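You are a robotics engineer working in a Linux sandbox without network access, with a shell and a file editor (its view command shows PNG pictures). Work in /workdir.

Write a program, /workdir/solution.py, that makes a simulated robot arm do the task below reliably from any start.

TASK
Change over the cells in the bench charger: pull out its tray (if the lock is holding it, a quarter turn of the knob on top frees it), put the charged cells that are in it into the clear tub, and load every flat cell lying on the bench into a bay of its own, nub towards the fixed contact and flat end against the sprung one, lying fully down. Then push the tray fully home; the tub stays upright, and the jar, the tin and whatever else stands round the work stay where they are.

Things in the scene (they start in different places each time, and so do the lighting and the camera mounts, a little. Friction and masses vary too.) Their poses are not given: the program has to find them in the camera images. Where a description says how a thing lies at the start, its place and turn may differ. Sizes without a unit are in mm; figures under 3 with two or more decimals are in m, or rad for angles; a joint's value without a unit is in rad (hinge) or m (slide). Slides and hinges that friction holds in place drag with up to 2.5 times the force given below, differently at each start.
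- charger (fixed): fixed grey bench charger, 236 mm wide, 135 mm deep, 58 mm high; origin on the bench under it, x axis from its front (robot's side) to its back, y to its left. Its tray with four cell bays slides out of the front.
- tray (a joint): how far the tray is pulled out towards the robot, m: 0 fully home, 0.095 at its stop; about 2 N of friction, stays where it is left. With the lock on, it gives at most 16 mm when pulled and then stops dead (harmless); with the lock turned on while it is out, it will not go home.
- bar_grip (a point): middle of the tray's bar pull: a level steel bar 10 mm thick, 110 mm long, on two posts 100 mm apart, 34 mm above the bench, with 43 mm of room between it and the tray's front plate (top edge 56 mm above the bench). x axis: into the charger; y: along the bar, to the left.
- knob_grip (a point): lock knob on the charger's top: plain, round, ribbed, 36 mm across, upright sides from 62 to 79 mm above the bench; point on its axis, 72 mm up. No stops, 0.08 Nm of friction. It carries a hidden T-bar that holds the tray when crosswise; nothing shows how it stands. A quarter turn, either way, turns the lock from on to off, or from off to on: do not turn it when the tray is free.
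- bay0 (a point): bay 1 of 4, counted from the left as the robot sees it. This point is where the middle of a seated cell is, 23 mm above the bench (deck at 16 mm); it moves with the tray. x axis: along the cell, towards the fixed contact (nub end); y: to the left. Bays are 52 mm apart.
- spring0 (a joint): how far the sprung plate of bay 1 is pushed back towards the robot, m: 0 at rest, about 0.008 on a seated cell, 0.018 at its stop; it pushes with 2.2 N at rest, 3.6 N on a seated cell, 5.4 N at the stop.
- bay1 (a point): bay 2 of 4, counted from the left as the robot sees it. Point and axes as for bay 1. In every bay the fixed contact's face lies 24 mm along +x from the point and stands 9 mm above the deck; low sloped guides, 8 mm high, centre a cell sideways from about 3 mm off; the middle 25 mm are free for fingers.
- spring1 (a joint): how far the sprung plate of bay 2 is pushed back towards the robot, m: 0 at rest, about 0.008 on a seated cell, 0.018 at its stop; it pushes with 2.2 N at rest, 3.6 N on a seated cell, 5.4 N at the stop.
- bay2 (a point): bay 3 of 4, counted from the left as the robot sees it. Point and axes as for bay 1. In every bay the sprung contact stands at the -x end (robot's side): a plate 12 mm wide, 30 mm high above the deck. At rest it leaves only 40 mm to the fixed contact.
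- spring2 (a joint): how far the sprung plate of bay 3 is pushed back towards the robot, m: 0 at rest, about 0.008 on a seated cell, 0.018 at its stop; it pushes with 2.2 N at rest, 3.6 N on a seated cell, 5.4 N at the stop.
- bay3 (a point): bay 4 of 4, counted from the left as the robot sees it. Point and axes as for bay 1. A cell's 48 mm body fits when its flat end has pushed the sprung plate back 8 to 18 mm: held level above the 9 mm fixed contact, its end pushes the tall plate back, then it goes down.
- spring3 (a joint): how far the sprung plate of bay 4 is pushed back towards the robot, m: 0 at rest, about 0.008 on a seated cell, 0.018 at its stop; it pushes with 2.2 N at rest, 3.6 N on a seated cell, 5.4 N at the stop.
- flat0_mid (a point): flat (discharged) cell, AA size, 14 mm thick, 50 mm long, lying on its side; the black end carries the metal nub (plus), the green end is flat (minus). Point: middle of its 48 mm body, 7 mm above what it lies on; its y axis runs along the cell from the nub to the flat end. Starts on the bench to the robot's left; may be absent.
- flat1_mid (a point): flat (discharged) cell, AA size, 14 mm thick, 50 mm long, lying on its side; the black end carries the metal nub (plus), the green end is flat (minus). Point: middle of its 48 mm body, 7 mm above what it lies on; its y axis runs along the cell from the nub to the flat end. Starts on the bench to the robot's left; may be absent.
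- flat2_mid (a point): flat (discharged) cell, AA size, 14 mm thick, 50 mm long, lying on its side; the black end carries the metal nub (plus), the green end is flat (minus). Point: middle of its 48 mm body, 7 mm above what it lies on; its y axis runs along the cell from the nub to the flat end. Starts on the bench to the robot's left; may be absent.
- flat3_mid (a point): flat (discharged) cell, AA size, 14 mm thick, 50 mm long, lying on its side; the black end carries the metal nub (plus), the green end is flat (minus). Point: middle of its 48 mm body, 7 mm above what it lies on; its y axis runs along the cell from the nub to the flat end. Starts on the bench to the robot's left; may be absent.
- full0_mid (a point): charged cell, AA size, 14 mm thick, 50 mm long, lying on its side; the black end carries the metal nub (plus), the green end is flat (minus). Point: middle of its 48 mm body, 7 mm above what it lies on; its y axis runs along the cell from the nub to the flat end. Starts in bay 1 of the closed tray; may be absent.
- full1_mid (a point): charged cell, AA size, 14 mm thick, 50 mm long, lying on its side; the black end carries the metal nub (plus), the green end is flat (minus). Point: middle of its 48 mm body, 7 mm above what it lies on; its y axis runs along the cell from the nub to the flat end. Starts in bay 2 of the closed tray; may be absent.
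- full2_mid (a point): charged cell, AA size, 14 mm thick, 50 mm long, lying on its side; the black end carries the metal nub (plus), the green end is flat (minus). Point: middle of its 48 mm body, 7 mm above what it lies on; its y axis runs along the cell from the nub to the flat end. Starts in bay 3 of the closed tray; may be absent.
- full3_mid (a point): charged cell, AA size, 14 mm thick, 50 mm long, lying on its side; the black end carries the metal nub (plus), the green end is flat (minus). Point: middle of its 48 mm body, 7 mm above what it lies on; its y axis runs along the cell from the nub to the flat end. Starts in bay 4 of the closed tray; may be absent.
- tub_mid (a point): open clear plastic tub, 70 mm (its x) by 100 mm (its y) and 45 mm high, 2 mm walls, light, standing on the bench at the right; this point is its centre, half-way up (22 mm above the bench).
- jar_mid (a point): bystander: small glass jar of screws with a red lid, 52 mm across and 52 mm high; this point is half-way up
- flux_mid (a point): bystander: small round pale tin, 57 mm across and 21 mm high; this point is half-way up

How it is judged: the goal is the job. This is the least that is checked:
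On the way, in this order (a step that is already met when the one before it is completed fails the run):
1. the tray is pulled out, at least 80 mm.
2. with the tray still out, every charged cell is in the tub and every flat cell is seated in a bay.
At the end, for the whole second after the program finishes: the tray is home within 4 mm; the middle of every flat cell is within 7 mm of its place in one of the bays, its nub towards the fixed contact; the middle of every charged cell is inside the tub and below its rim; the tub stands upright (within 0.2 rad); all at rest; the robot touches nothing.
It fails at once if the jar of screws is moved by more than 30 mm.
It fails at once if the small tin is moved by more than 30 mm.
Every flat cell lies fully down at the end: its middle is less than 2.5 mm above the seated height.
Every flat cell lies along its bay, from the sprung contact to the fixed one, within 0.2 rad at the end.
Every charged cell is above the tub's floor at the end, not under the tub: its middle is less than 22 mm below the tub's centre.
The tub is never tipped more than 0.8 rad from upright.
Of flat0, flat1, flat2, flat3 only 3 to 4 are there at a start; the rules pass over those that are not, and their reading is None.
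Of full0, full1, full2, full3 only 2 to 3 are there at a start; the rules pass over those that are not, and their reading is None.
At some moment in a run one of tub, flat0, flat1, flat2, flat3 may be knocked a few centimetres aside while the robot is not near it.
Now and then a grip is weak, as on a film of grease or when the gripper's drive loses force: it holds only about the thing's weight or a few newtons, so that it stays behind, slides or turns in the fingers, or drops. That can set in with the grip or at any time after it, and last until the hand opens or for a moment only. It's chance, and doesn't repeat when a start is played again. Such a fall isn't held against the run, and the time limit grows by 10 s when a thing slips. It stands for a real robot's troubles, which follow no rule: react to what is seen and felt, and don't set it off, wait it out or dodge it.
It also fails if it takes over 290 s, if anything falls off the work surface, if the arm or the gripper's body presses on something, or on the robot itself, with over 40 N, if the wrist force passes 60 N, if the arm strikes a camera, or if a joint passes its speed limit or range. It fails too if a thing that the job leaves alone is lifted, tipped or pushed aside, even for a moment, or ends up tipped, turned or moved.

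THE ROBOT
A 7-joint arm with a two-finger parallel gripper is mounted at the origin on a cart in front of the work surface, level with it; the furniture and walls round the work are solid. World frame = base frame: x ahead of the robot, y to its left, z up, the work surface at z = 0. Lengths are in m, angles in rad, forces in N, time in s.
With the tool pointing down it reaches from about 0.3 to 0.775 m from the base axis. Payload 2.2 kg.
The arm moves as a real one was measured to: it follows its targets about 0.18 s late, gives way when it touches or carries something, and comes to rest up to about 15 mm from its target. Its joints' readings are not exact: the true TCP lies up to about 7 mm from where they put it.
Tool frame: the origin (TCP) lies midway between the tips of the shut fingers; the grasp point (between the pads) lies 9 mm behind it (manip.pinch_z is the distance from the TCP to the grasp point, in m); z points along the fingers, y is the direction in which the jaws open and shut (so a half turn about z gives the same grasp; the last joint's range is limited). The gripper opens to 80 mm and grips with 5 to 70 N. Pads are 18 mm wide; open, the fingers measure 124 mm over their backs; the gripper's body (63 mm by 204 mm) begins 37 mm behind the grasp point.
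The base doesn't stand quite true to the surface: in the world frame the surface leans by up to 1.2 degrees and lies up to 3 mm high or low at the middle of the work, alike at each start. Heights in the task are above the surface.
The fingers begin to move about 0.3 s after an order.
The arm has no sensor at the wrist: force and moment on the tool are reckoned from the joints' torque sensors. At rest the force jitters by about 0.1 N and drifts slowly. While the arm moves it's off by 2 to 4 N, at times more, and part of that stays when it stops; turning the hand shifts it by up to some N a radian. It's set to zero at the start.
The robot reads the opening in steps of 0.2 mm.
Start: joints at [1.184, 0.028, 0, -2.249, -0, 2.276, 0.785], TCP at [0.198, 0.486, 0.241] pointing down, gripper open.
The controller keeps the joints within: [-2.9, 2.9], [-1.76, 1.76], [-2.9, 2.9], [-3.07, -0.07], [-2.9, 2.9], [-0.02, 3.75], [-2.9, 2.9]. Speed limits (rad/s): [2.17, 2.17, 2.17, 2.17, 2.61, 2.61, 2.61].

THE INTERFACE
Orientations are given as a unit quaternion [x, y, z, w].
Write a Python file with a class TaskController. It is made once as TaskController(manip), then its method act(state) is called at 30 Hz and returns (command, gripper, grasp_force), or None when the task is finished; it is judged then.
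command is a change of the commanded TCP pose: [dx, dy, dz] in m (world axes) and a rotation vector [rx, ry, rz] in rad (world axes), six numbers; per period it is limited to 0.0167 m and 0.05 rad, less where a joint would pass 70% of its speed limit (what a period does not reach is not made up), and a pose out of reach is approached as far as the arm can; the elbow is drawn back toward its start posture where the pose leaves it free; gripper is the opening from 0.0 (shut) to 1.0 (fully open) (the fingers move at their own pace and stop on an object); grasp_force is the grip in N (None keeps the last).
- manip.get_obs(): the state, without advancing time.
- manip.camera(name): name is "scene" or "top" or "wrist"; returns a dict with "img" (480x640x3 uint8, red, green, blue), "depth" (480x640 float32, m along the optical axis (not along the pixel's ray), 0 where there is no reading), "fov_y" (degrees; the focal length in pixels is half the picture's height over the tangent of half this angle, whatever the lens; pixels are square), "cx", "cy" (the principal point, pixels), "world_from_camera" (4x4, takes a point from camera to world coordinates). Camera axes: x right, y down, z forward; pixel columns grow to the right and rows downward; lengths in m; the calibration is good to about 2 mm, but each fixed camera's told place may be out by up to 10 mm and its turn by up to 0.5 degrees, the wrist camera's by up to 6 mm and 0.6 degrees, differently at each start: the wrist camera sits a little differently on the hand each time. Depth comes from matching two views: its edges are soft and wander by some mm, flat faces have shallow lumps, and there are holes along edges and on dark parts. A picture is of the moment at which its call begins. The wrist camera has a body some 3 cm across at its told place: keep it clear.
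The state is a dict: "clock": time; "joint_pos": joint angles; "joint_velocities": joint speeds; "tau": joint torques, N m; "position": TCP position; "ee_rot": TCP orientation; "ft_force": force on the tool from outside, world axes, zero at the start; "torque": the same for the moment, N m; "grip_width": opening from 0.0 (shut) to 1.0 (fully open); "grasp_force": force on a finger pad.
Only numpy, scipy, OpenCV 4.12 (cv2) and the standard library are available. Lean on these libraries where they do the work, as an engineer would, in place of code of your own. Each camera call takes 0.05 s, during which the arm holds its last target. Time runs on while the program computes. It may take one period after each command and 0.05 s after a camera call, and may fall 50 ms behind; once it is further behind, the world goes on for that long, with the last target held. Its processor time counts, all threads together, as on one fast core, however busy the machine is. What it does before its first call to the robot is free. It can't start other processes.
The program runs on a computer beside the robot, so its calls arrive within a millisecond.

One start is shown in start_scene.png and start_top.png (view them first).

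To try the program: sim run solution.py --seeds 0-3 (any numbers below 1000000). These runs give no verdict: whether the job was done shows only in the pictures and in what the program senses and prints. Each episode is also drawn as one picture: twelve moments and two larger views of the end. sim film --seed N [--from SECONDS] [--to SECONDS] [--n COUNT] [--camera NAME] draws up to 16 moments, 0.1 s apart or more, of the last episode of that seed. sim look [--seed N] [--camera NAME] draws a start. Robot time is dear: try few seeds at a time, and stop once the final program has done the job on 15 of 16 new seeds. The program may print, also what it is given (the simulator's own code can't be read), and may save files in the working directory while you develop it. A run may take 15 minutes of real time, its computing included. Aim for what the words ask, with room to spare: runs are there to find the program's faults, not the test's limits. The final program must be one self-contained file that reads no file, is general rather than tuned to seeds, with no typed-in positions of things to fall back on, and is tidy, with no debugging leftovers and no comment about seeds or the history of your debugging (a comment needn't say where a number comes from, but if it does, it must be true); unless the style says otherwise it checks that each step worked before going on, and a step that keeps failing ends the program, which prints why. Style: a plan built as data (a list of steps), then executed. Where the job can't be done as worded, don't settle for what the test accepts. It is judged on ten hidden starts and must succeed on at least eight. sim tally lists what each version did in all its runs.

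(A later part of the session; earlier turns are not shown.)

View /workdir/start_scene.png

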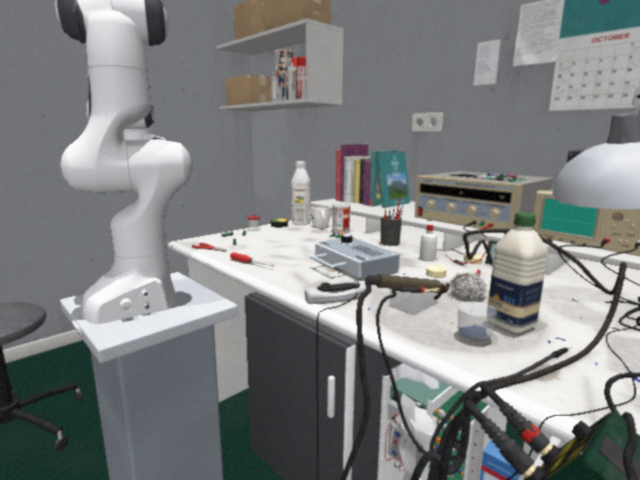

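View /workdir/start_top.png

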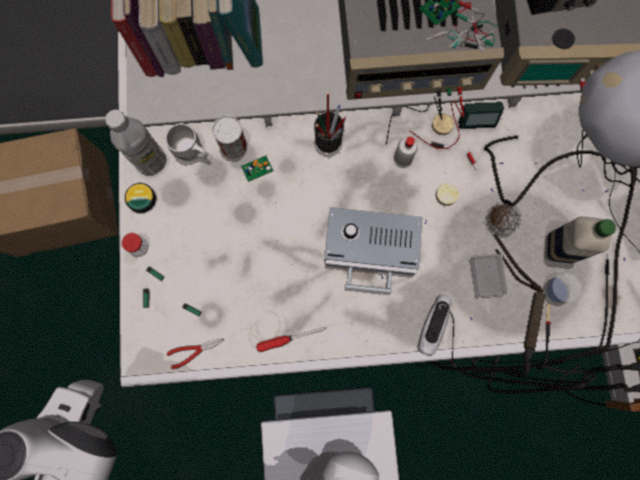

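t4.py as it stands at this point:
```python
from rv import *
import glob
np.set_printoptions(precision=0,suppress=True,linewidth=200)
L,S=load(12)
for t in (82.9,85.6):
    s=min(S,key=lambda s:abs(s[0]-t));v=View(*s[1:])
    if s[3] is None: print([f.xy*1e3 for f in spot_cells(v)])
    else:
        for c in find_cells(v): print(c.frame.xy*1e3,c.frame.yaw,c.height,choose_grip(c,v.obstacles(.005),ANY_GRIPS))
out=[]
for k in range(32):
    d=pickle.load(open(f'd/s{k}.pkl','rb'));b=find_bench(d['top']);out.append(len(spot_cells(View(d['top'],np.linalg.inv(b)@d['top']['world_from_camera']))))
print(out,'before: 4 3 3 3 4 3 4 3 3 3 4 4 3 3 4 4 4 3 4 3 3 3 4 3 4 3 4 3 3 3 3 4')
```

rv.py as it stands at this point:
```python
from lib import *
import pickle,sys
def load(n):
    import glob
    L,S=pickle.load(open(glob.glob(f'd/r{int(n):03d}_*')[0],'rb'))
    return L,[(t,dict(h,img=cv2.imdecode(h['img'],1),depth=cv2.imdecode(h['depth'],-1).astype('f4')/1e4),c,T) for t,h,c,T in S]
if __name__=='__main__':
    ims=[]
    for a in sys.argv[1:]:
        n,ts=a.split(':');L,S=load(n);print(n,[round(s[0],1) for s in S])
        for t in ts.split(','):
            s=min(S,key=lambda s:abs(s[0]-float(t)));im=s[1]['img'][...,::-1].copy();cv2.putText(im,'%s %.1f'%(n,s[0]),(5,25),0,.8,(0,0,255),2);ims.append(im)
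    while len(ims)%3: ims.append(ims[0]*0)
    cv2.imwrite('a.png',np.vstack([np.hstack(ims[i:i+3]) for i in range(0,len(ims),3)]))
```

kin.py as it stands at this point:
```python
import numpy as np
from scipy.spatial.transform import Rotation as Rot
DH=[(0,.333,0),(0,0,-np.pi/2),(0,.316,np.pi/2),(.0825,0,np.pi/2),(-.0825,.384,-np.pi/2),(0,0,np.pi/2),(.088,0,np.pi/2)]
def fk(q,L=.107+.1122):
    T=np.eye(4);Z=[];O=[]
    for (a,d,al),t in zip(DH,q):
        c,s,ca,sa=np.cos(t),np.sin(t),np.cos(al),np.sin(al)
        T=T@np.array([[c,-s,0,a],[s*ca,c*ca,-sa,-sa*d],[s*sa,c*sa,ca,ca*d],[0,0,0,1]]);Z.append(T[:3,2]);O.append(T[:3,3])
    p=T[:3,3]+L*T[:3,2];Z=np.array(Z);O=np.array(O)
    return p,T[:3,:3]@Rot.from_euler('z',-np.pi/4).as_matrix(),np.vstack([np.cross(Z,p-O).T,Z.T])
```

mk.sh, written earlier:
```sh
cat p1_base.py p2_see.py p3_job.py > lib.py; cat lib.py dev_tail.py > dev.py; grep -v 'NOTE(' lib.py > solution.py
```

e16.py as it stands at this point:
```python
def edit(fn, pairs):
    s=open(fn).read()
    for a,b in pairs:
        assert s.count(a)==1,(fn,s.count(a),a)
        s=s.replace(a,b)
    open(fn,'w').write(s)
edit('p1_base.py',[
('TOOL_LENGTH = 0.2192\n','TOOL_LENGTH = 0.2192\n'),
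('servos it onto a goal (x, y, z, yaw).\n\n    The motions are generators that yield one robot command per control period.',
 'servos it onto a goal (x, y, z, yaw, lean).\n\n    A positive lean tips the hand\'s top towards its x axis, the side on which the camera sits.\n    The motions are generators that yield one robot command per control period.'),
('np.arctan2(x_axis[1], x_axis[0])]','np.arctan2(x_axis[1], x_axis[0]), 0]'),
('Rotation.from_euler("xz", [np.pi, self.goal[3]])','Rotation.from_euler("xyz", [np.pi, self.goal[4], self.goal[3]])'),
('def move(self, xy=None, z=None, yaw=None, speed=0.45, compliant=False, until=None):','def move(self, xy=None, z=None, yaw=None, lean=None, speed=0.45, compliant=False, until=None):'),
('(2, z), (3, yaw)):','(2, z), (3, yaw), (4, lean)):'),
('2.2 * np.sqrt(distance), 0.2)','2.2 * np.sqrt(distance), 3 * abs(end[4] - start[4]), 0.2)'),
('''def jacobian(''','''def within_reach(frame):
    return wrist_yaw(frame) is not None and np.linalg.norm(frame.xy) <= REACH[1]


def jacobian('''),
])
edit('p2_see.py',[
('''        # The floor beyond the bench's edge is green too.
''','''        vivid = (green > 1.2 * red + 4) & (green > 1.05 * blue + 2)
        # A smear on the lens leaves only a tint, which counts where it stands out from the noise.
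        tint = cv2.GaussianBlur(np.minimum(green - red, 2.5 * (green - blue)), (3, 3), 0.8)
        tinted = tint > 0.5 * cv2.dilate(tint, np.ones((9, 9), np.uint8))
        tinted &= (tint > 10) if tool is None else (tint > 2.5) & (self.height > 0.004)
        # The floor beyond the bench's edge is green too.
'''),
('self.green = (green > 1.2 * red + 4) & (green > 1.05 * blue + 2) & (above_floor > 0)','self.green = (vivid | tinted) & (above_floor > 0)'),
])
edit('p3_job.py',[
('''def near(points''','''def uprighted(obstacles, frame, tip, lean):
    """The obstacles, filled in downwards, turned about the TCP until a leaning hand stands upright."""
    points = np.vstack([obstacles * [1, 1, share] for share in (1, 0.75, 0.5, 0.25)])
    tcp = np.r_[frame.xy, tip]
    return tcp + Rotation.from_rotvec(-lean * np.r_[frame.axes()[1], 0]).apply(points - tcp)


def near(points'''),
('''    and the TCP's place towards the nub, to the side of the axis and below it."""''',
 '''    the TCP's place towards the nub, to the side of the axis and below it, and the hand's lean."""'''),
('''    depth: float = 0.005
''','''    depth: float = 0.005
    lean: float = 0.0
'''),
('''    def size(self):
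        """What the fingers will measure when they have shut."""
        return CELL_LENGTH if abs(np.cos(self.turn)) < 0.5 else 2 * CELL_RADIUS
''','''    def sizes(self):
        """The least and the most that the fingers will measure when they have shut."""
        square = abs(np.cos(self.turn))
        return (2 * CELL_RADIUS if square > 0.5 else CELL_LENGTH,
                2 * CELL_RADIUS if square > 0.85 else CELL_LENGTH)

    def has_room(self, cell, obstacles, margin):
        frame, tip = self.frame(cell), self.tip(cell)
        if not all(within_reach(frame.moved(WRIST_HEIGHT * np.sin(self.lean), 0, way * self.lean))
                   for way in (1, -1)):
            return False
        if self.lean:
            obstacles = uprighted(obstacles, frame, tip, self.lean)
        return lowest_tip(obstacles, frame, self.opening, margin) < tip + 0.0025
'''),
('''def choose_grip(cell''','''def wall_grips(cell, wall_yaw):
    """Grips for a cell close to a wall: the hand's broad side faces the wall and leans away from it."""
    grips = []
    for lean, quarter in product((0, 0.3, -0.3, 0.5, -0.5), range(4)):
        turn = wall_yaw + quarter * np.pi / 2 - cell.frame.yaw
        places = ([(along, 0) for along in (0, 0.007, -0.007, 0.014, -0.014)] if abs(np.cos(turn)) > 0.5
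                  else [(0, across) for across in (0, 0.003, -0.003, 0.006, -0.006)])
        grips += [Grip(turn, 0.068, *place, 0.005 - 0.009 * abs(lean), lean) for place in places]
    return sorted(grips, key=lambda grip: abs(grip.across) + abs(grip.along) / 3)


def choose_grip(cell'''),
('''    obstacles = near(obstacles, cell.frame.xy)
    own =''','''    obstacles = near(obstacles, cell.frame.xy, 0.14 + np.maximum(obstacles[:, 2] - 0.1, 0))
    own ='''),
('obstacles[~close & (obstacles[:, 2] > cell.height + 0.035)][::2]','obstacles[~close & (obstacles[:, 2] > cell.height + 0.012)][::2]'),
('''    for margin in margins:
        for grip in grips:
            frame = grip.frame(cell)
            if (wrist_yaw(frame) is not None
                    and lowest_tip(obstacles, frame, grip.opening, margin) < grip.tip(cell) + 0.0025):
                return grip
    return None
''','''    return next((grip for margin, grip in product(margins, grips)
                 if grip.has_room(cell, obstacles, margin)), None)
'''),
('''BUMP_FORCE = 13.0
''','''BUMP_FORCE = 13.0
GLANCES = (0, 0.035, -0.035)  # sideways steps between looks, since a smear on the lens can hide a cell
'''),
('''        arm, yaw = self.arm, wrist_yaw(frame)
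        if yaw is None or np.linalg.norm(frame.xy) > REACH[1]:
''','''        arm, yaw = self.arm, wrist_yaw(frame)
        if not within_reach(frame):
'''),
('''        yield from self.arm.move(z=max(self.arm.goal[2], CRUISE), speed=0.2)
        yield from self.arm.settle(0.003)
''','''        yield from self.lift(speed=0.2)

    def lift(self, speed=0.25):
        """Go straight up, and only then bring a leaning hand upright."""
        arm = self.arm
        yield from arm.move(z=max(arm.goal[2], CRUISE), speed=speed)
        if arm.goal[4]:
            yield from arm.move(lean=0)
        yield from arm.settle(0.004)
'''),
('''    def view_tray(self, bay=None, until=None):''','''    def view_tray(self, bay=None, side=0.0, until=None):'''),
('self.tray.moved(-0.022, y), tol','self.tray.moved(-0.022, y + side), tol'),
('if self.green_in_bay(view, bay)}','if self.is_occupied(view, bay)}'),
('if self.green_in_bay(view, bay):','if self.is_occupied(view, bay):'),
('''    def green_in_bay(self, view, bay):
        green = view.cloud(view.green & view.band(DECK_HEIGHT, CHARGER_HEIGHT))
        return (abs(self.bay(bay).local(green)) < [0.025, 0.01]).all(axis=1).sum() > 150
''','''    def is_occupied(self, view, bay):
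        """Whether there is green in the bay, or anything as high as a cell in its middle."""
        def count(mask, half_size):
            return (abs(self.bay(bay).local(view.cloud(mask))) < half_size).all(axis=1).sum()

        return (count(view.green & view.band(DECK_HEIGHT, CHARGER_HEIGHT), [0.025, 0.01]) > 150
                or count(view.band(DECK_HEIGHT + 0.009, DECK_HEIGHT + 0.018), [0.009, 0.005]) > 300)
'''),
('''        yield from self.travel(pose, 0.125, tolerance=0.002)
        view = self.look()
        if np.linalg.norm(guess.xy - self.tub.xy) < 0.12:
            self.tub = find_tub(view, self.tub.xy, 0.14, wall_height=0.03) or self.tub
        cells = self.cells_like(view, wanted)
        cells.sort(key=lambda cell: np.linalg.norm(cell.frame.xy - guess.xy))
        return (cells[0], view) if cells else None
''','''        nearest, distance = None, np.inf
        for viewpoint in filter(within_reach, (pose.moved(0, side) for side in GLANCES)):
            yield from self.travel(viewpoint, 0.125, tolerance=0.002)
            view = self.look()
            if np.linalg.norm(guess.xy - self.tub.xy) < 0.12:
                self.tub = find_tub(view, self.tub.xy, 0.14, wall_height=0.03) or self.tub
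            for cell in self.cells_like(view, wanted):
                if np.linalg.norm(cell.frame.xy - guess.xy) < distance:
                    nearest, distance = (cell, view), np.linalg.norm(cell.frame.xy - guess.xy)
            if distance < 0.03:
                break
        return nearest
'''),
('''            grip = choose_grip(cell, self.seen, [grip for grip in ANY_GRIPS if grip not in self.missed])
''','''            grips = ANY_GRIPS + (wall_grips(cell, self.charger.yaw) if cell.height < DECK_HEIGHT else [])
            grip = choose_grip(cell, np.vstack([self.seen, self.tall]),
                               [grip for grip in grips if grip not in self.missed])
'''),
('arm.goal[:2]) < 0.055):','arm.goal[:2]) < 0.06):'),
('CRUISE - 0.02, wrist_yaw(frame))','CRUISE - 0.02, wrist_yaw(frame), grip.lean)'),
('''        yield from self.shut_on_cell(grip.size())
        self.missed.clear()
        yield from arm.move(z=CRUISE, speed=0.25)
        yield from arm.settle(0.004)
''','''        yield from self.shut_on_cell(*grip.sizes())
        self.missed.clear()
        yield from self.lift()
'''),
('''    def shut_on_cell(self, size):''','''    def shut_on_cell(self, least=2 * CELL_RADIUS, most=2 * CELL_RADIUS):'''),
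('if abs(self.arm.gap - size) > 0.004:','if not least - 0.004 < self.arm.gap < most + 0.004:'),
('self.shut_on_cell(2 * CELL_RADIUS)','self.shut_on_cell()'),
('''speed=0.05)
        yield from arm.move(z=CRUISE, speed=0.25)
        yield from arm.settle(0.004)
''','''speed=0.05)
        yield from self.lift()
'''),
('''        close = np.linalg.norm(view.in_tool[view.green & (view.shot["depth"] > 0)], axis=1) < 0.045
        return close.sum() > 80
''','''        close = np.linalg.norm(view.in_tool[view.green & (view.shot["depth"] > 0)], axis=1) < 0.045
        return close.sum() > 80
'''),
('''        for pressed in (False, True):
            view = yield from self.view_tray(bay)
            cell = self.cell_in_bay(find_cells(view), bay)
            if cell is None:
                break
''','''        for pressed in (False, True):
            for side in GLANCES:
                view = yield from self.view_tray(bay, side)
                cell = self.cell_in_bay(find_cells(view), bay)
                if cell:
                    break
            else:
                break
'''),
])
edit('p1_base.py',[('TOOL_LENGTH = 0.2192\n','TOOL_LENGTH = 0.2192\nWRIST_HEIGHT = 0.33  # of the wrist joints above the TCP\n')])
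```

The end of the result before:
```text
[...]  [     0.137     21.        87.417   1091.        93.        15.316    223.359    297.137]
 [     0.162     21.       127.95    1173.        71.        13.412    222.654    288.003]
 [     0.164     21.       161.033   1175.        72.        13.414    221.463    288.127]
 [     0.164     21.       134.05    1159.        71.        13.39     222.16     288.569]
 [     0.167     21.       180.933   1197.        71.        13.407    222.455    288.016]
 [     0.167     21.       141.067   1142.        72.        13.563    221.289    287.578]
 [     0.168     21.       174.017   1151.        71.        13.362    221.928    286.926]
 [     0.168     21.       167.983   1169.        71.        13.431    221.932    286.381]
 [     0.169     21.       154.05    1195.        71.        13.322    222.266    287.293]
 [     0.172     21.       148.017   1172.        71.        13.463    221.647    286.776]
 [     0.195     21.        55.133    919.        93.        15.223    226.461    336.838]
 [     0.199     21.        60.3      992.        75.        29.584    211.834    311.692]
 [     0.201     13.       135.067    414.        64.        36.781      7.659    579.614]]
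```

```bash
cd /workdir; cat > e18.py <<'E'
exec(open('e16.py').read().split("edit('p1_base.py',[")[0])
s=open('p2_see.py').read()
a=s.index('        vivid = (green');b=s.index("        # The floor beyond")
s=s[:a]+'''        vivid = (green > 1.2 * red + 4) & (green > 1.05 * blue + 2)
        # Behind a smear on the lens only a tint is left. Bright things and metal have a trace of it too.
        tint = cv2.GaussianBlur(np.minimum(green - red, 2.5 * (green - blue)), (3, 3), 0.8)
        traces = (tint > 0.5 * cv2.dilate(tint, np.ones((9, 9), np.uint8))) & (green < 160)
        traces &= (tint > 10) if tool is None else (tint > 2.5) & (self.height > 0.004)
        count, patches = cv2.connectedComponents(traces.astype(np.uint8))
        tinted = np.bincount(patches[traces & (tint > 0.07 * green)], minlength=count)[patches] > 15
'''+s[b:]
open('p2_see.py','w').write(s)
E
python3 e18.py; sh mk.sh; python3 t11.py | grep -v '^new 21'; python3 t11.py | grep -c '^new 21'; python3 t4.py | tail -1
cat > t14.py <<'E'
from rv import *
import time
from kin import fk
np.set_printoptions(precision=2,suppress=True,linewidth=200)
L,S=load(20);ch=find_charger(View(*S[1][1:]));print(ch)
s=S[-1];t=time.process_time();v=View(*s[1:]);print('view',time.process_time()-t)
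for c in find_cells(v):
    t=time.process_time();g=choose_grip(c,v.obstacles(.005),ANY_GRIPS+wall_grips(c,ch.yaw));print(ch.local(c.frame.xy)*1e3,wrap(c.frame.yaw-ch.yaw),g,time.process_time()-t)
def ik(fr,lean):
    b=np.arctan2(*fr.xy[::-1]);yaw=wrist_yaw(fr);q=np.array([b,.4,0,-2,0,2.4,.785-(yaw-b)]);p0=fk(q)[0]
    for i in range(300):
        k=min(i/100,1);k2=min(max(i-100,0)/100,1)
        p,R,J=fk(q);e=difference((p0+(np.r_[fr.xy,.006]-p0)*k,Rotation.from_euler('xyz',[np.pi,lean*k2,yaw])),(p,Rotation.from_matrix(R)));Ji=np.linalg.pinv(J);q+=Ji@e+.05*(np.eye(7)-Ji@J)@np.r_[0,0,-q[2],0,0,0,0]
    return np.r_[q,np.linalg.norm(e)*1e3]
rng=np.random.default_rng(0);Q=[];none=0
from collections import Counter
C=Counter()
for k in range(150):
    d=pickle.load(open(f'd/s{k%32}.pkl','rb'));b=find_bench(d['top']);ch=find_charger(View(d['top'],np.linalg.inv(b)@d['top']['world_from_camera']))
    a=rng.uniform(-np.pi,np.pi);gap=rng.uniform(0,.03)
    c=Cell(ch.moved(rng.uniform(-.06,.06),.118+gap+.024*abs(np.sin(a))+.007*abs(np.cos(a)),a),.007,0)
    ob=open_charger(ch);ob=ob[ch.local(ob)[:,0]>-.0675]
    g=choose_grip(c,ob,ANY_GRIPS+wall_grips(c,ch.yaw));o=choose_grip(c,ob,ANY_GRIPS)
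    C[(o is not None, g and (g.lean,g in ANY_GRIPS))]+=1
    if g is None: print('none',gap*1e3,a)
    elif g.lean: Q.append(ik(g.frame(c),g.lean))
print(C);Q=np.array(Q);print(Q.min(0),Q.max(0))
E
python3 t14.py
```

```text
lost/moved 1 57.2 [ 532.1 -326.3] 219.1
new 1 59.2 [458.3 345.8] 7.1
lost/moved 1 78.2 [499.8 379.5] 2.0
lost/moved 1 125.5 [ 504.3 -309.4] 3.0
new 3 140.2 [479.4 337.9] 7.3
lost/moved 11 56.5 [ 380.3 -211.7] 250.6
lost/moved 11 107.4 [ 379.  -209.1] 141.5
lost/moved 14 93.4 [ 520.6 -252.3] 40.4
lost/moved 14 95.0 [ 500.7 -245.7] 17.5
new 14 95.0 [ 517.9 -249. ] 15.2
lost/moved 14 98.8 [ 494.2 -281. ] 1000.0
new 16 110.6 [ 445.9 -222.5] 30.4
lost/moved 16 143.8 [ 445.8 -221.7] 86.8
lost/moved 21 89.0 [ 365.3 -458. ] 2.1
lost/moved 21 100.3 [ 364.1 -460.4] 4.8
lost/moved 21 112.3 [ 364.9 -459.3] 3.1
905 [0.  0.3 1.9]
466 [ 0.  0.  0.  0.  0.  0.  0.  0.  0. 24.] [  6.  15.  46.  47.  58.  61.  61.  66.  67.  69.  70.  73.  76.  79. 137.] 334 [548. 585. 634.]
[]
[[ 14.   62.4  26.  403.  104. ]
 [ 14.   62.4 -78.  207.    0. ]
 [ 14.   87.  -78.  217.    0. ]
 [ 14.   95.  -78.  172.    0. ]
 [ 14.  102.6 -78.  215.    0. ]]
41
[4, 3, 3, 3, 4, 3, 4, 3, 3, 3, 4, 4, 3, 3, 4, 4, 4, 3, 4, 3, 3, 3, 4, 3, 4, 3, 4, 3, 3, 3, 3, 4] before: 4 3 3 3 4 3 4 3 3 3 4 4 3 3 4 4 4 3 4 3 3 3 4 3 4 3 4 3 3 3 3 4
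Frame(xy=array([0.61, 0.04]), yaw=np.float64(0.13581606404180757))
view 0.04293292000000015
[ 79.73 241.14] 0.0996694113732346 Grip(turn=0, opening=0.03, along=0.0045, across=0.0, depth=0.005, lean=0.0) 0.02156387999999998
[-24.79 240.56] 0.09353098686748051 Grip(turn=0, opening=0.03, along=0.0045, across=0.0, depth=0.005, lean=0.0) 0.021140139000000113
[ 37.14 148.31] -0.42779922125862413 Grip(turn=np.float64(-4.2845897591260655), opening=0.068, along=0, across=0, depth=0.0023000000000000004, lean=0.3) 0.2606172309999999
none 26.684635030470005 -0.08899906526957402
none 8.215472957986716 0.9589056636998041
none 2.6680692073881596 0.1472447348455197
none 4.901042734108685 -2.9907132639532166
none 7.392179071529267 -2.678418647225605
none 6.7950118704709075 0.17770381181728556
Counter({(True, (0.0, True)): 108, (False, (0.3, False)): 16, (False, (0.5, False)): 10, (True, (0.3, False)): 8, (False, None): 6, (True, (0, False)): 2})
[ 0.08  0.51 -0.1  -2.32 -0.85  2.09 -0.5   0.  ] [ 0.52  1.11 -0.01 -1.12 -0.29  2.78  0.13  0.  ]
```

```bash
cd /workdir; sim run dev.py --seeds 2000,2007 > f3.txt 2>&1 || cat f3.txt | head; grep -v -e find_held -e printed -e drawn f3.txt | cut -c1-220
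```

```text
seed 2000: ran (155.19 s, 0.36 s of it while the program computed)
  peaks (forces smoothed over 0.04 s; joint_speed as a share of its limit): {'wrist_N': 27.95, 'joint_speed': 0.58}
          0.0 choose_grip Grip(turn=0, opening=0.03, along=0.0045, across=0.0, depth=0.005, lean=0.0)
          0.0 choose_grip Grip(turn=0, opening=0.03, along=0.0045, across=0.0, depth=0.005, lean=0.0)
          0.0 choose_grip Grip(turn=0, opening=0.03, along=0.0045, across=0.0, depth=0.005, lean=0.0)
          0.0 choose_grip Grip(turn=0, opening=0.03, along=0.0045, across=0.0, depth=0.005, lean=0.0)
      2.6 s  done: measure the charger
     11.2 s  pull the tray out, try 1: the lock holds the tray
     32.6 s  done: pull the tray out
          41.3 release 0.069 [0.02 0.  ] -0.524
          45.0 tub green 0.773
     45.0 s  done: move the charged cell from bay 4 to the tub
          55.8 release 0.093 [0.   0.02] 0.0
          59.1 tub green 1.719
     59.1 s  done: move the charged cell from bay 3 to the tub
          70.2 release 0.069 [0.02 0.  ] -0.524
          73.8 tub green 3.253
     73.8 s  done: move the charged cell from bay 2 to the tub
          76.7 choose_grip Grip(turn=0, opening=0.03, along=0.0045, across=0.0, depth=0.005, lean=0.0)
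          87.4 cell_x -2.963
          91.0 seated [ 0.5  -0.46] 0.038 -0.007
     91.0 s  done: load a flat cell into bay 4
          93.1 choose_grip Grip(turn=0, opening=0.03, along=0.0045, across=0.0, depth=0.005, lean=0.0)
          103.5 cell_x -2.86
          106.7 seated [-0.02 -0.99] 0.125 -0.001
    106.7 s  done: load a flat cell into bay 3
          111.5 choose_grip Grip(turn=0.5, opening=0.043, along=0.0045, across=0.0, depth=0.005, lean=0.0)
          121.9 cell_x -3.24
          125.5 seated [-0.01 -0.67] 0.179 0.008
    125.5 s  done: load a flat cell into bay 2
          127.7 choose_grip Grip(turn=0, opening=0.03, along=0.0045, across=0.0, depth=0.005, lean=0.0)
          137.8 cell_x -3.076
          141.8 seated [ 0.58 -1.1 ] 0.046 0.007
    141.8 s  done: load a flat cell into bay 1
    143.0 s  done: look over the loaded bays
    153.6 s  done: push the tray home
    d/r023_548.pkl out -0.1
seed 2007: ran (125.59 s, 0.28 s of it while the program computed)
  peaks (forces smoothed over 0.04 s; joint_speed as a share of its limit): {'wrist_N': 23.49, 'joint_speed': 0.61}
          0.0 choose_grip Grip(turn=0, opening=0.03, along=0.0045, across=0.0, depth=0.005, lean=0.0)
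          0.0 choose_grip Grip(turn=-0.5, opening=0.043, along=0.0045, across=0.0, depth=0.005, lean=0.0)
          0.0 choose_grip Grip(turn=0, opening=0.03, along=0.0045, across=0.0, depth=0.005, lean=0.0)
      2.6 s  done: measure the charger
     13.2 s  done: pull the tray out
          21.8 release 0.037 [0. 0.] 0.0
          25.7 tub green 0.816
     25.7 s  done: move the charged cell from bay 3 to the tub
          37.0 release 0.053 [0.   0.02] 0.0
          40.7 tub green 1.637
     40.7 s  done: move the charged cell from bay 1 to the tub
          47.3 choose_grip Grip(turn=np.float64(-4.30004680702925), opening=0.068, along=0, across=0, depth=0.0023000000000000004, lean=0.3)
          50.9 choose_grip Grip(turn=np.float64(-4.294352612804501), opening=0.068, along=0, across=0, depth=0.0023000000000000004, lean=0.3)
          63.6 choose_grip Grip(turn=0, opening=0.03, along=0.0045, across=0.0, depth=0.005, lean=0.0)
          66.3 choose_grip Grip(turn=0, opening=0.03, along=0.0045, across=0.0, depth=0.005, lean=0.0)
          76.5 cell_x -3.004
          80.5 seated [ 0.89 -0.32] 0.006 -0.003
     80.5 s  done: load a flat cell into bay 4
          82.4 choose_grip Grip(turn=0, opening=0.03, along=0.0045, across=0.0, depth=0.005, lean=0.0)
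          92.2 cell_x -3.238
          95.8 seated [ 0.91 -0.28] 0.153 0.007
     95.8 s  done: load a flat cell into bay 3
          97.6 choose_grip Grip(turn=-0.5, opening=0.043, along=0.0045, across=0.0, depth=0.005, lean=0.0)
          109.3 cell_x -3.1
          112.7 seated [ 1.24 -0.57] 0.057 0.004
    112.7 s  done: load a flat cell into bay 2
    113.5 s  done: look over the loaded bays
    124.0 s  done: push the tray home
    d/r022_549.pkl out -0.4
2 run
```

```bash
cd /workdir; sim film --seed 2007 --from 47 --to 66 --n 12 | tail -1; ls -t pics | head -4; cat ends.py; awk 'length>110' solution.py; python3 -m pyflakes solution.py 2>&1 | head; grep -n 'NOTE\|SC\b' solution.py
```

```text
picture: /workdir/pics/part_2_2007.png
part_2_2007.png
film_86_2007.png
film_86_2000.png
film_84_2007.png
import cv2,sys,numpy as np
ims=[]
for f in sys.argv[1:]:
    im=cv2.imread(f)[675:].copy();cv2.putText(im,f[10:],(5,40),0,.8,(0,0,255),2);ims.append(cv2.resize(im,None,fx=.8,fy=.8,interpolation=cv2.INTER_AREA))
if len(ims)%2: ims.append(ims[0]*0)
cv2.imwrite('a.png',np.vstack([np.hstack(ims[i:i+2]) for i in range(0,len(ims),2)]))
```

View /workdir/pics/part_2_2007.png

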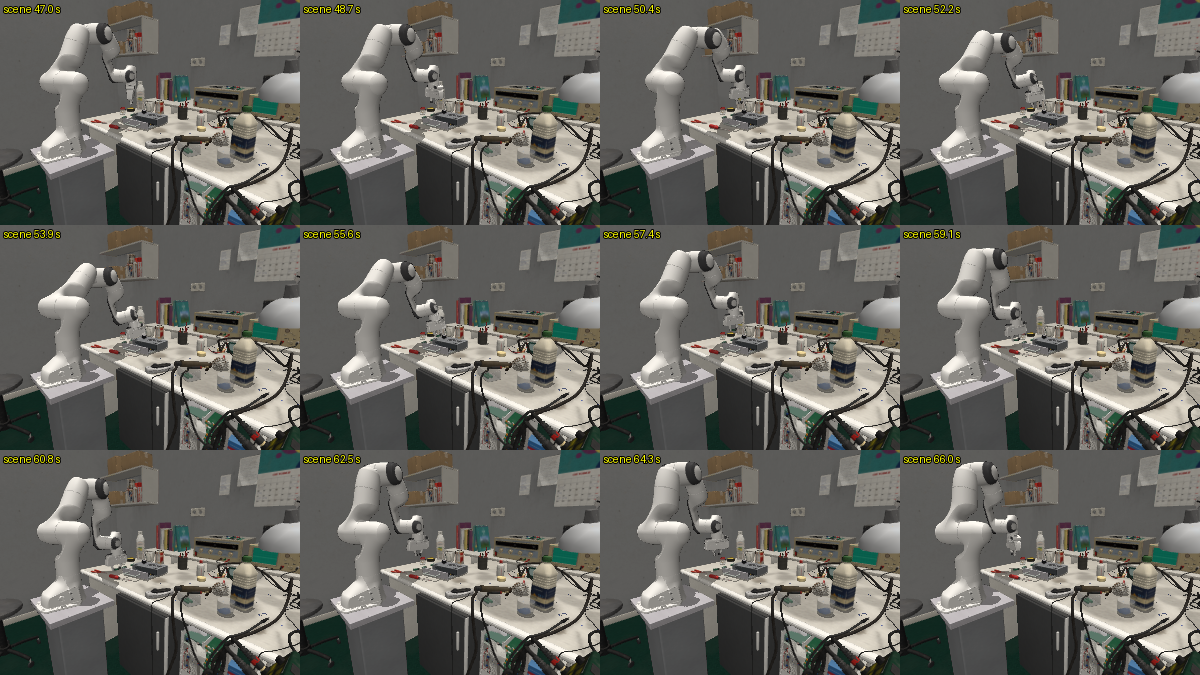

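```bash
cd /workdir; md5sum solution.py; sim run solution.py --seeds 3000-3007 > f4.txt 2>&1; grep -v -e 'done: \(move the charged\|load\|measure\|look\|pull\)' -e printed -e drawn f4.txt | cut -c1-250; sim tally | tail -1
```

```text
119983c79547f64e66a21ac69e780df3  solution.py
seed 3000: ran (130.43 s)
  peaks (forces smoothed over 0.04 s; joint_speed as a share of its limit): {'wrist_N': 16.03, 'joint_speed': 0.55}
    129.1 s  done: push the tray home
seed 3001: ran (117.1 s)
  peaks (forces smoothed over 0.04 s; joint_speed as a share of its limit): {'wrist_N': 16.9, 'joint_speed': 0.55}
    115.8 s  done: push the tray home
seed 3002: ran (119.88 s)
  peaks (forces smoothed over 0.04 s; joint_speed as a share of its limit): {'wrist_N': 24.78, 'joint_speed': 0.54}
    118.5 s  done: push the tray home
seed 3003: ran (138.48 s)
  peaks (forces smoothed over 0.04 s; joint_speed as a share of its limit): {'wrist_N': 19.97, 'joint_speed': 0.51}
     96.5 s  load a flat cell into bay 2, try 1: the cell did not come up with the hand
    105.1 s  load a flat cell into bay 2, try 2: the cell has shifted in the fingers
    137.1 s  done: push the tray home
seed 3004: ran (120.29 s, 0.11 s of it while the program computed)
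  peaks (forces smoothed over 0.04 s; joint_speed as a share of its limit): {'wrist_N': 22.12, 'joint_speed': 0.66}
    118.9 s  done: push the tray home
seed 3005: ran (148.1 s)
  peaks (forces smoothed over 0.04 s; joint_speed as a share of its limit): {'wrist_N': 17.35, 'joint_speed': 0.57}
     22.1 s  move the charged cell from bay 4 to the tub, try 1: the cell did not come out of its bay
    146.8 s  done: push the tray home
seed 3006: ran (141.2 s, 0.05 s of it while the program computed)
  peaks (forces smoothed over 0.04 s; joint_speed as a share of its limit): {'wrist_N': 16.58, 'joint_speed': 0.59}
     78.1 s  load a flat cell into bay 3, try 1: the cell did not come up with the hand
    139.8 s  done: push the tray home
seed 3007: ran (147.46 s, 0.06 s of it while the program computed)
  peaks (forces smoothed over 0.04 s; joint_speed as a share of its limit): {'wrist_N': 32.57, 'joint_speed': 0.56}
     11.3 s  pull the tray out, try 1: the lock holds the tray
     80.7 s  load a flat cell into bay 4, try 1: the cell has shifted in the fingers
    146.1 s  done: push the tray home
8 run
version 18, solution.py as it stands: 8 runs, on seeds 3000-3007; peak wrist force 33 N, highest fall 52 mm, largest shift of a thing to be left alone 0 mm
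```

```bash
cd /workdir; sim run solution.py --seeds 3008-3015 > f5.txt 2>&1; grep -v -e 'done: \(move the charged\|load\|measure\|look\|pull\)' -e printed -e drawn f5.txt | cut -c1-250; sim tally | tail -1; python3 ends.py $(ls pics/film_*_300[0-7].png)
```

View /workdir/a.png

```text
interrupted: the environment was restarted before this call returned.
```

```text
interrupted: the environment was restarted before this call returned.
```

Call bash:
```json
{"restart": true}
```

```bash
cd /workdir; md5sum solution.py; python3 -c "import ast;ast.parse(open('solution.py').read());print('parses')"; grep -n 'NOTE\|pickle\|open(\|seed' solution.py; grep -v -e 'done: \(move the charged\|load\|measure\|look\|pull\)' -e printed -e drawn f5.txt | cut -c1-220; timeout 30 sim tally | tail -4; ls pics/film_*_30*; python3 ends.py $(ls pics/film_*_300[0-7].png)
```

```text
119983c79547f64e66a21ac69e780df3  solution.py
parses
seed 3008: ran (116.77 s, 0.15 s of it while the program computed)
  peaks (forces smoothed over 0.04 s; joint_speed as a share of its limit): {'wrist_N': 17.88, 'joint_speed': 0.57}
     15.1 s  done: move flat cell 2 clear of the charger
    115.4 s  done: push the tray home
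version 15, solution.py: 8 runs, on seeds 2000-2007; peak wrist force 29 N, highest fall 59 mm, largest shift of a thing to be left alone 0 mm
version 16, dev.py: 2 runs, on seeds 2000,2007; peak wrist force 29 N, highest fall 59 mm, largest shift of a thing to be left alone 0 mm
version 17, dev.py: 2 runs, on seeds 2000,2007; peak wrist force 28 N, highest fall 53 mm, largest shift of a thing to be left alone 0 mm
version 18, solution.py as it stands: 14 runs, on seeds 3000-3013; peak wrist force 39 N, highest fall 52 mm, largest shift of a thing to be left alone 0 mm
pics/film_94_3000.png
pics/film_94_3001.png
pics/film_94_3002.png
pics/film_94_3003.png
pics/film_94_3004.png
pics/film_94_3005.png
pics/film_94_3006.png
pics/film_94_3007.png
```

View /workdir/a.png

```bash
cd /workdir; tail -5 f5.txt; pgrep -af 'sim ' | head -3; ls -t pics | head -5; for s in 3008 3009 3010 3011 3012 3013; do echo "== $s"; timeout 25 sim film --seed $s --n 8 --camera top 2>&1 | tail -2; done
```

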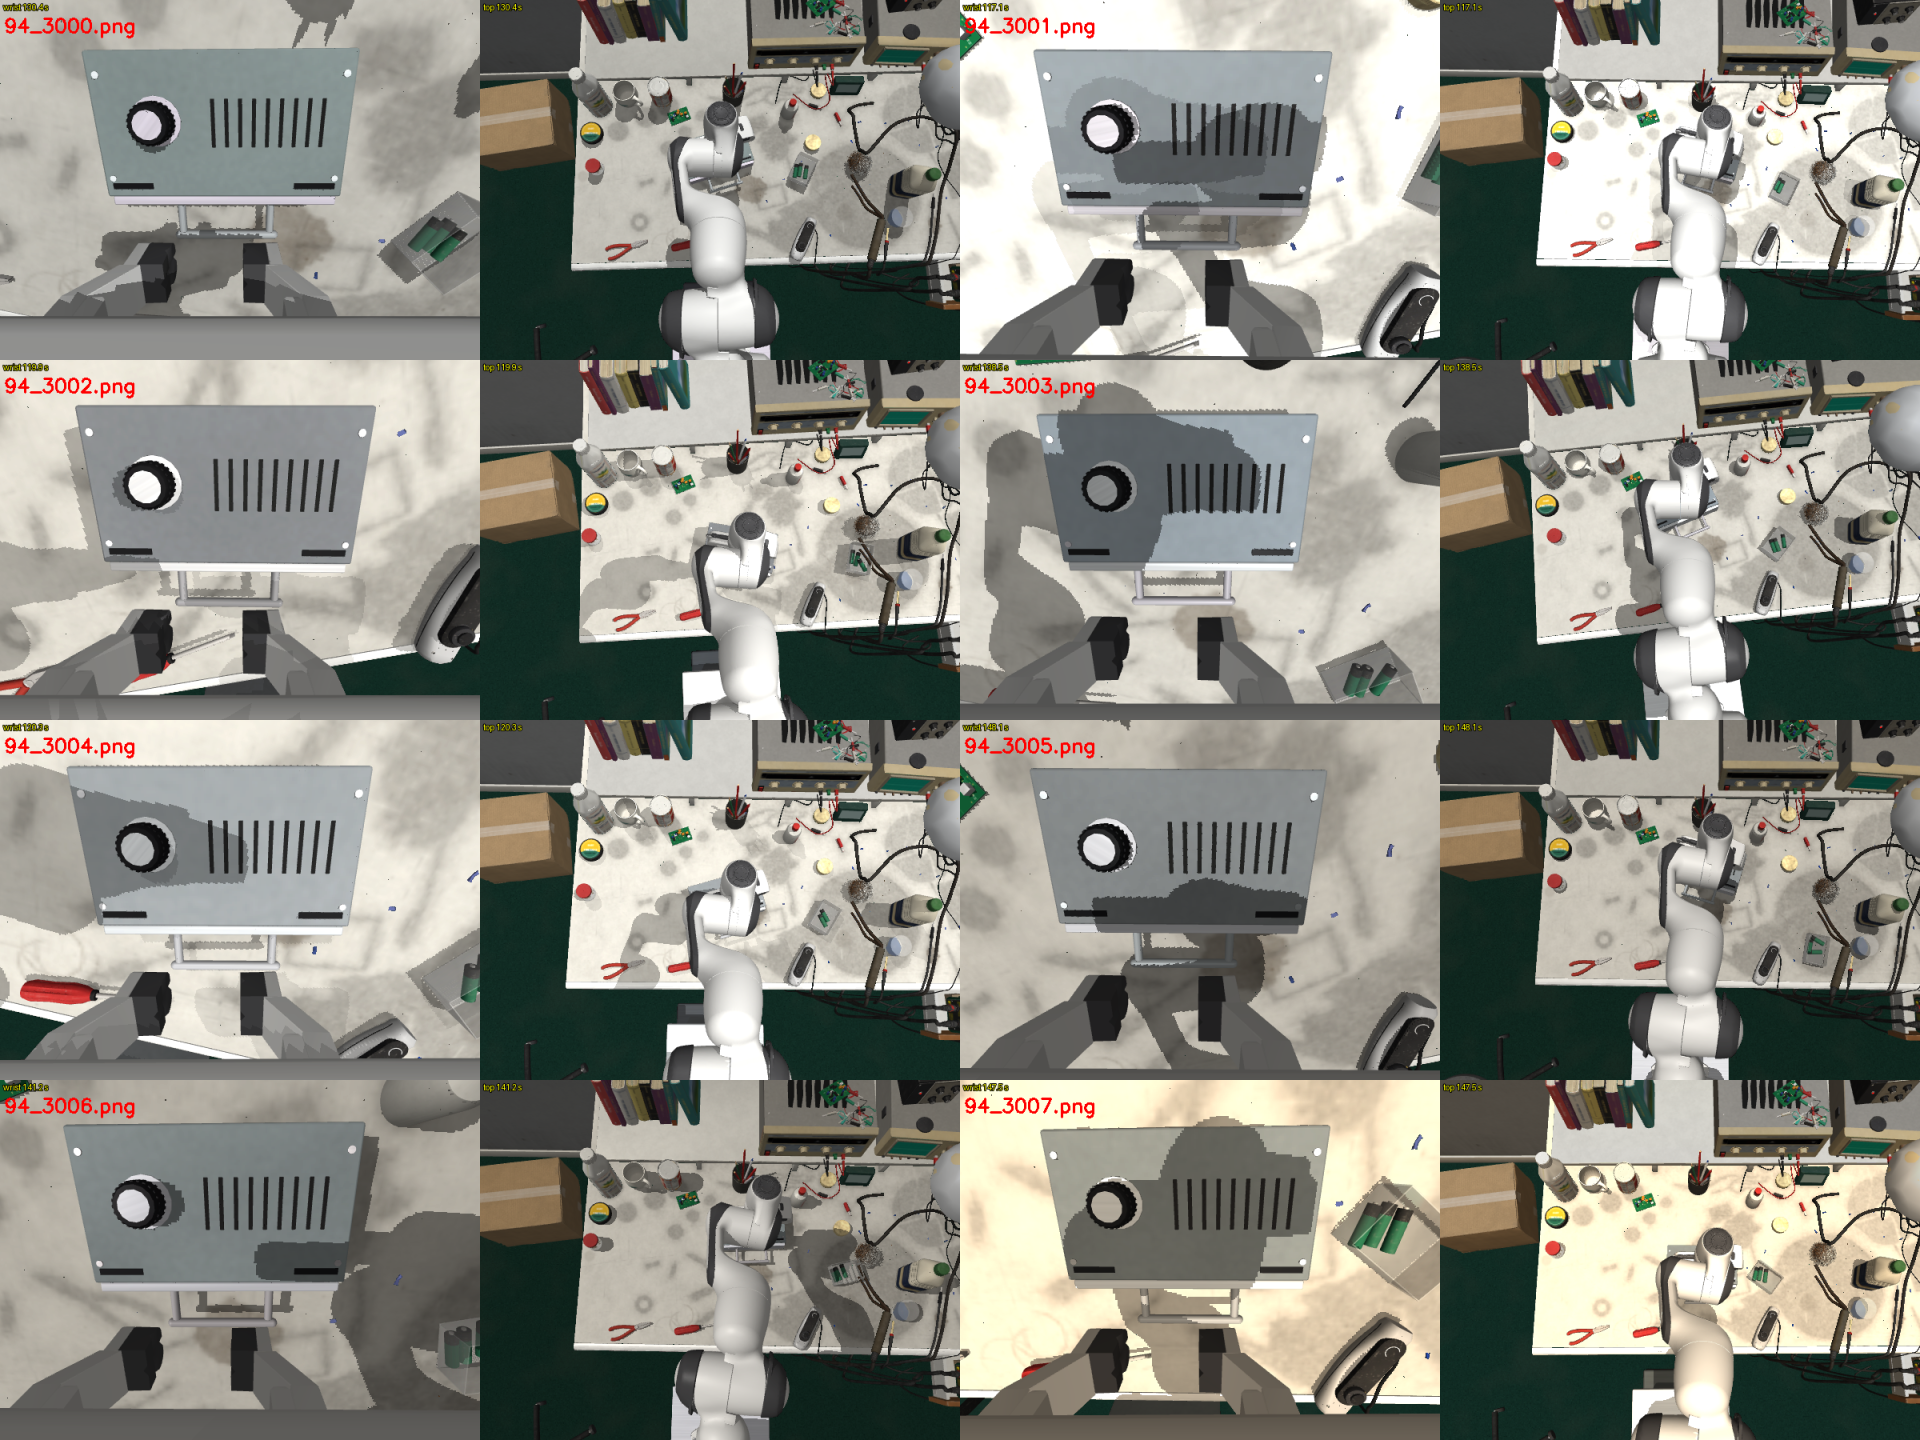

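```text
     72.5 s  done: load a flat cell into bay 4
     87.9 s  done: load a flat cell into bay 3
    104.1 s  done: load a flat cell into bay 2
    105.0 s  done: look over the loaded bays
    115.4 s  done: push the tray home
film_94_3007.png
film_94_3006.png
film_94_3005.png
film_94_3004.png
film_94_3003.png
== 3008
picture: /workdir/pics/part_3_3008.png
== 3009
picture: /workdir/pics/part_4_3009.png
== 3010
picture: /workdir/pics/part_5_3010.png
== 3011
picture: /workdir/pics/part_6_3011.png
== 3012
picture: /workdir/pics/part_7_3012.png
== 3013
picture: /workdir/pics/part_8_3013.png
```

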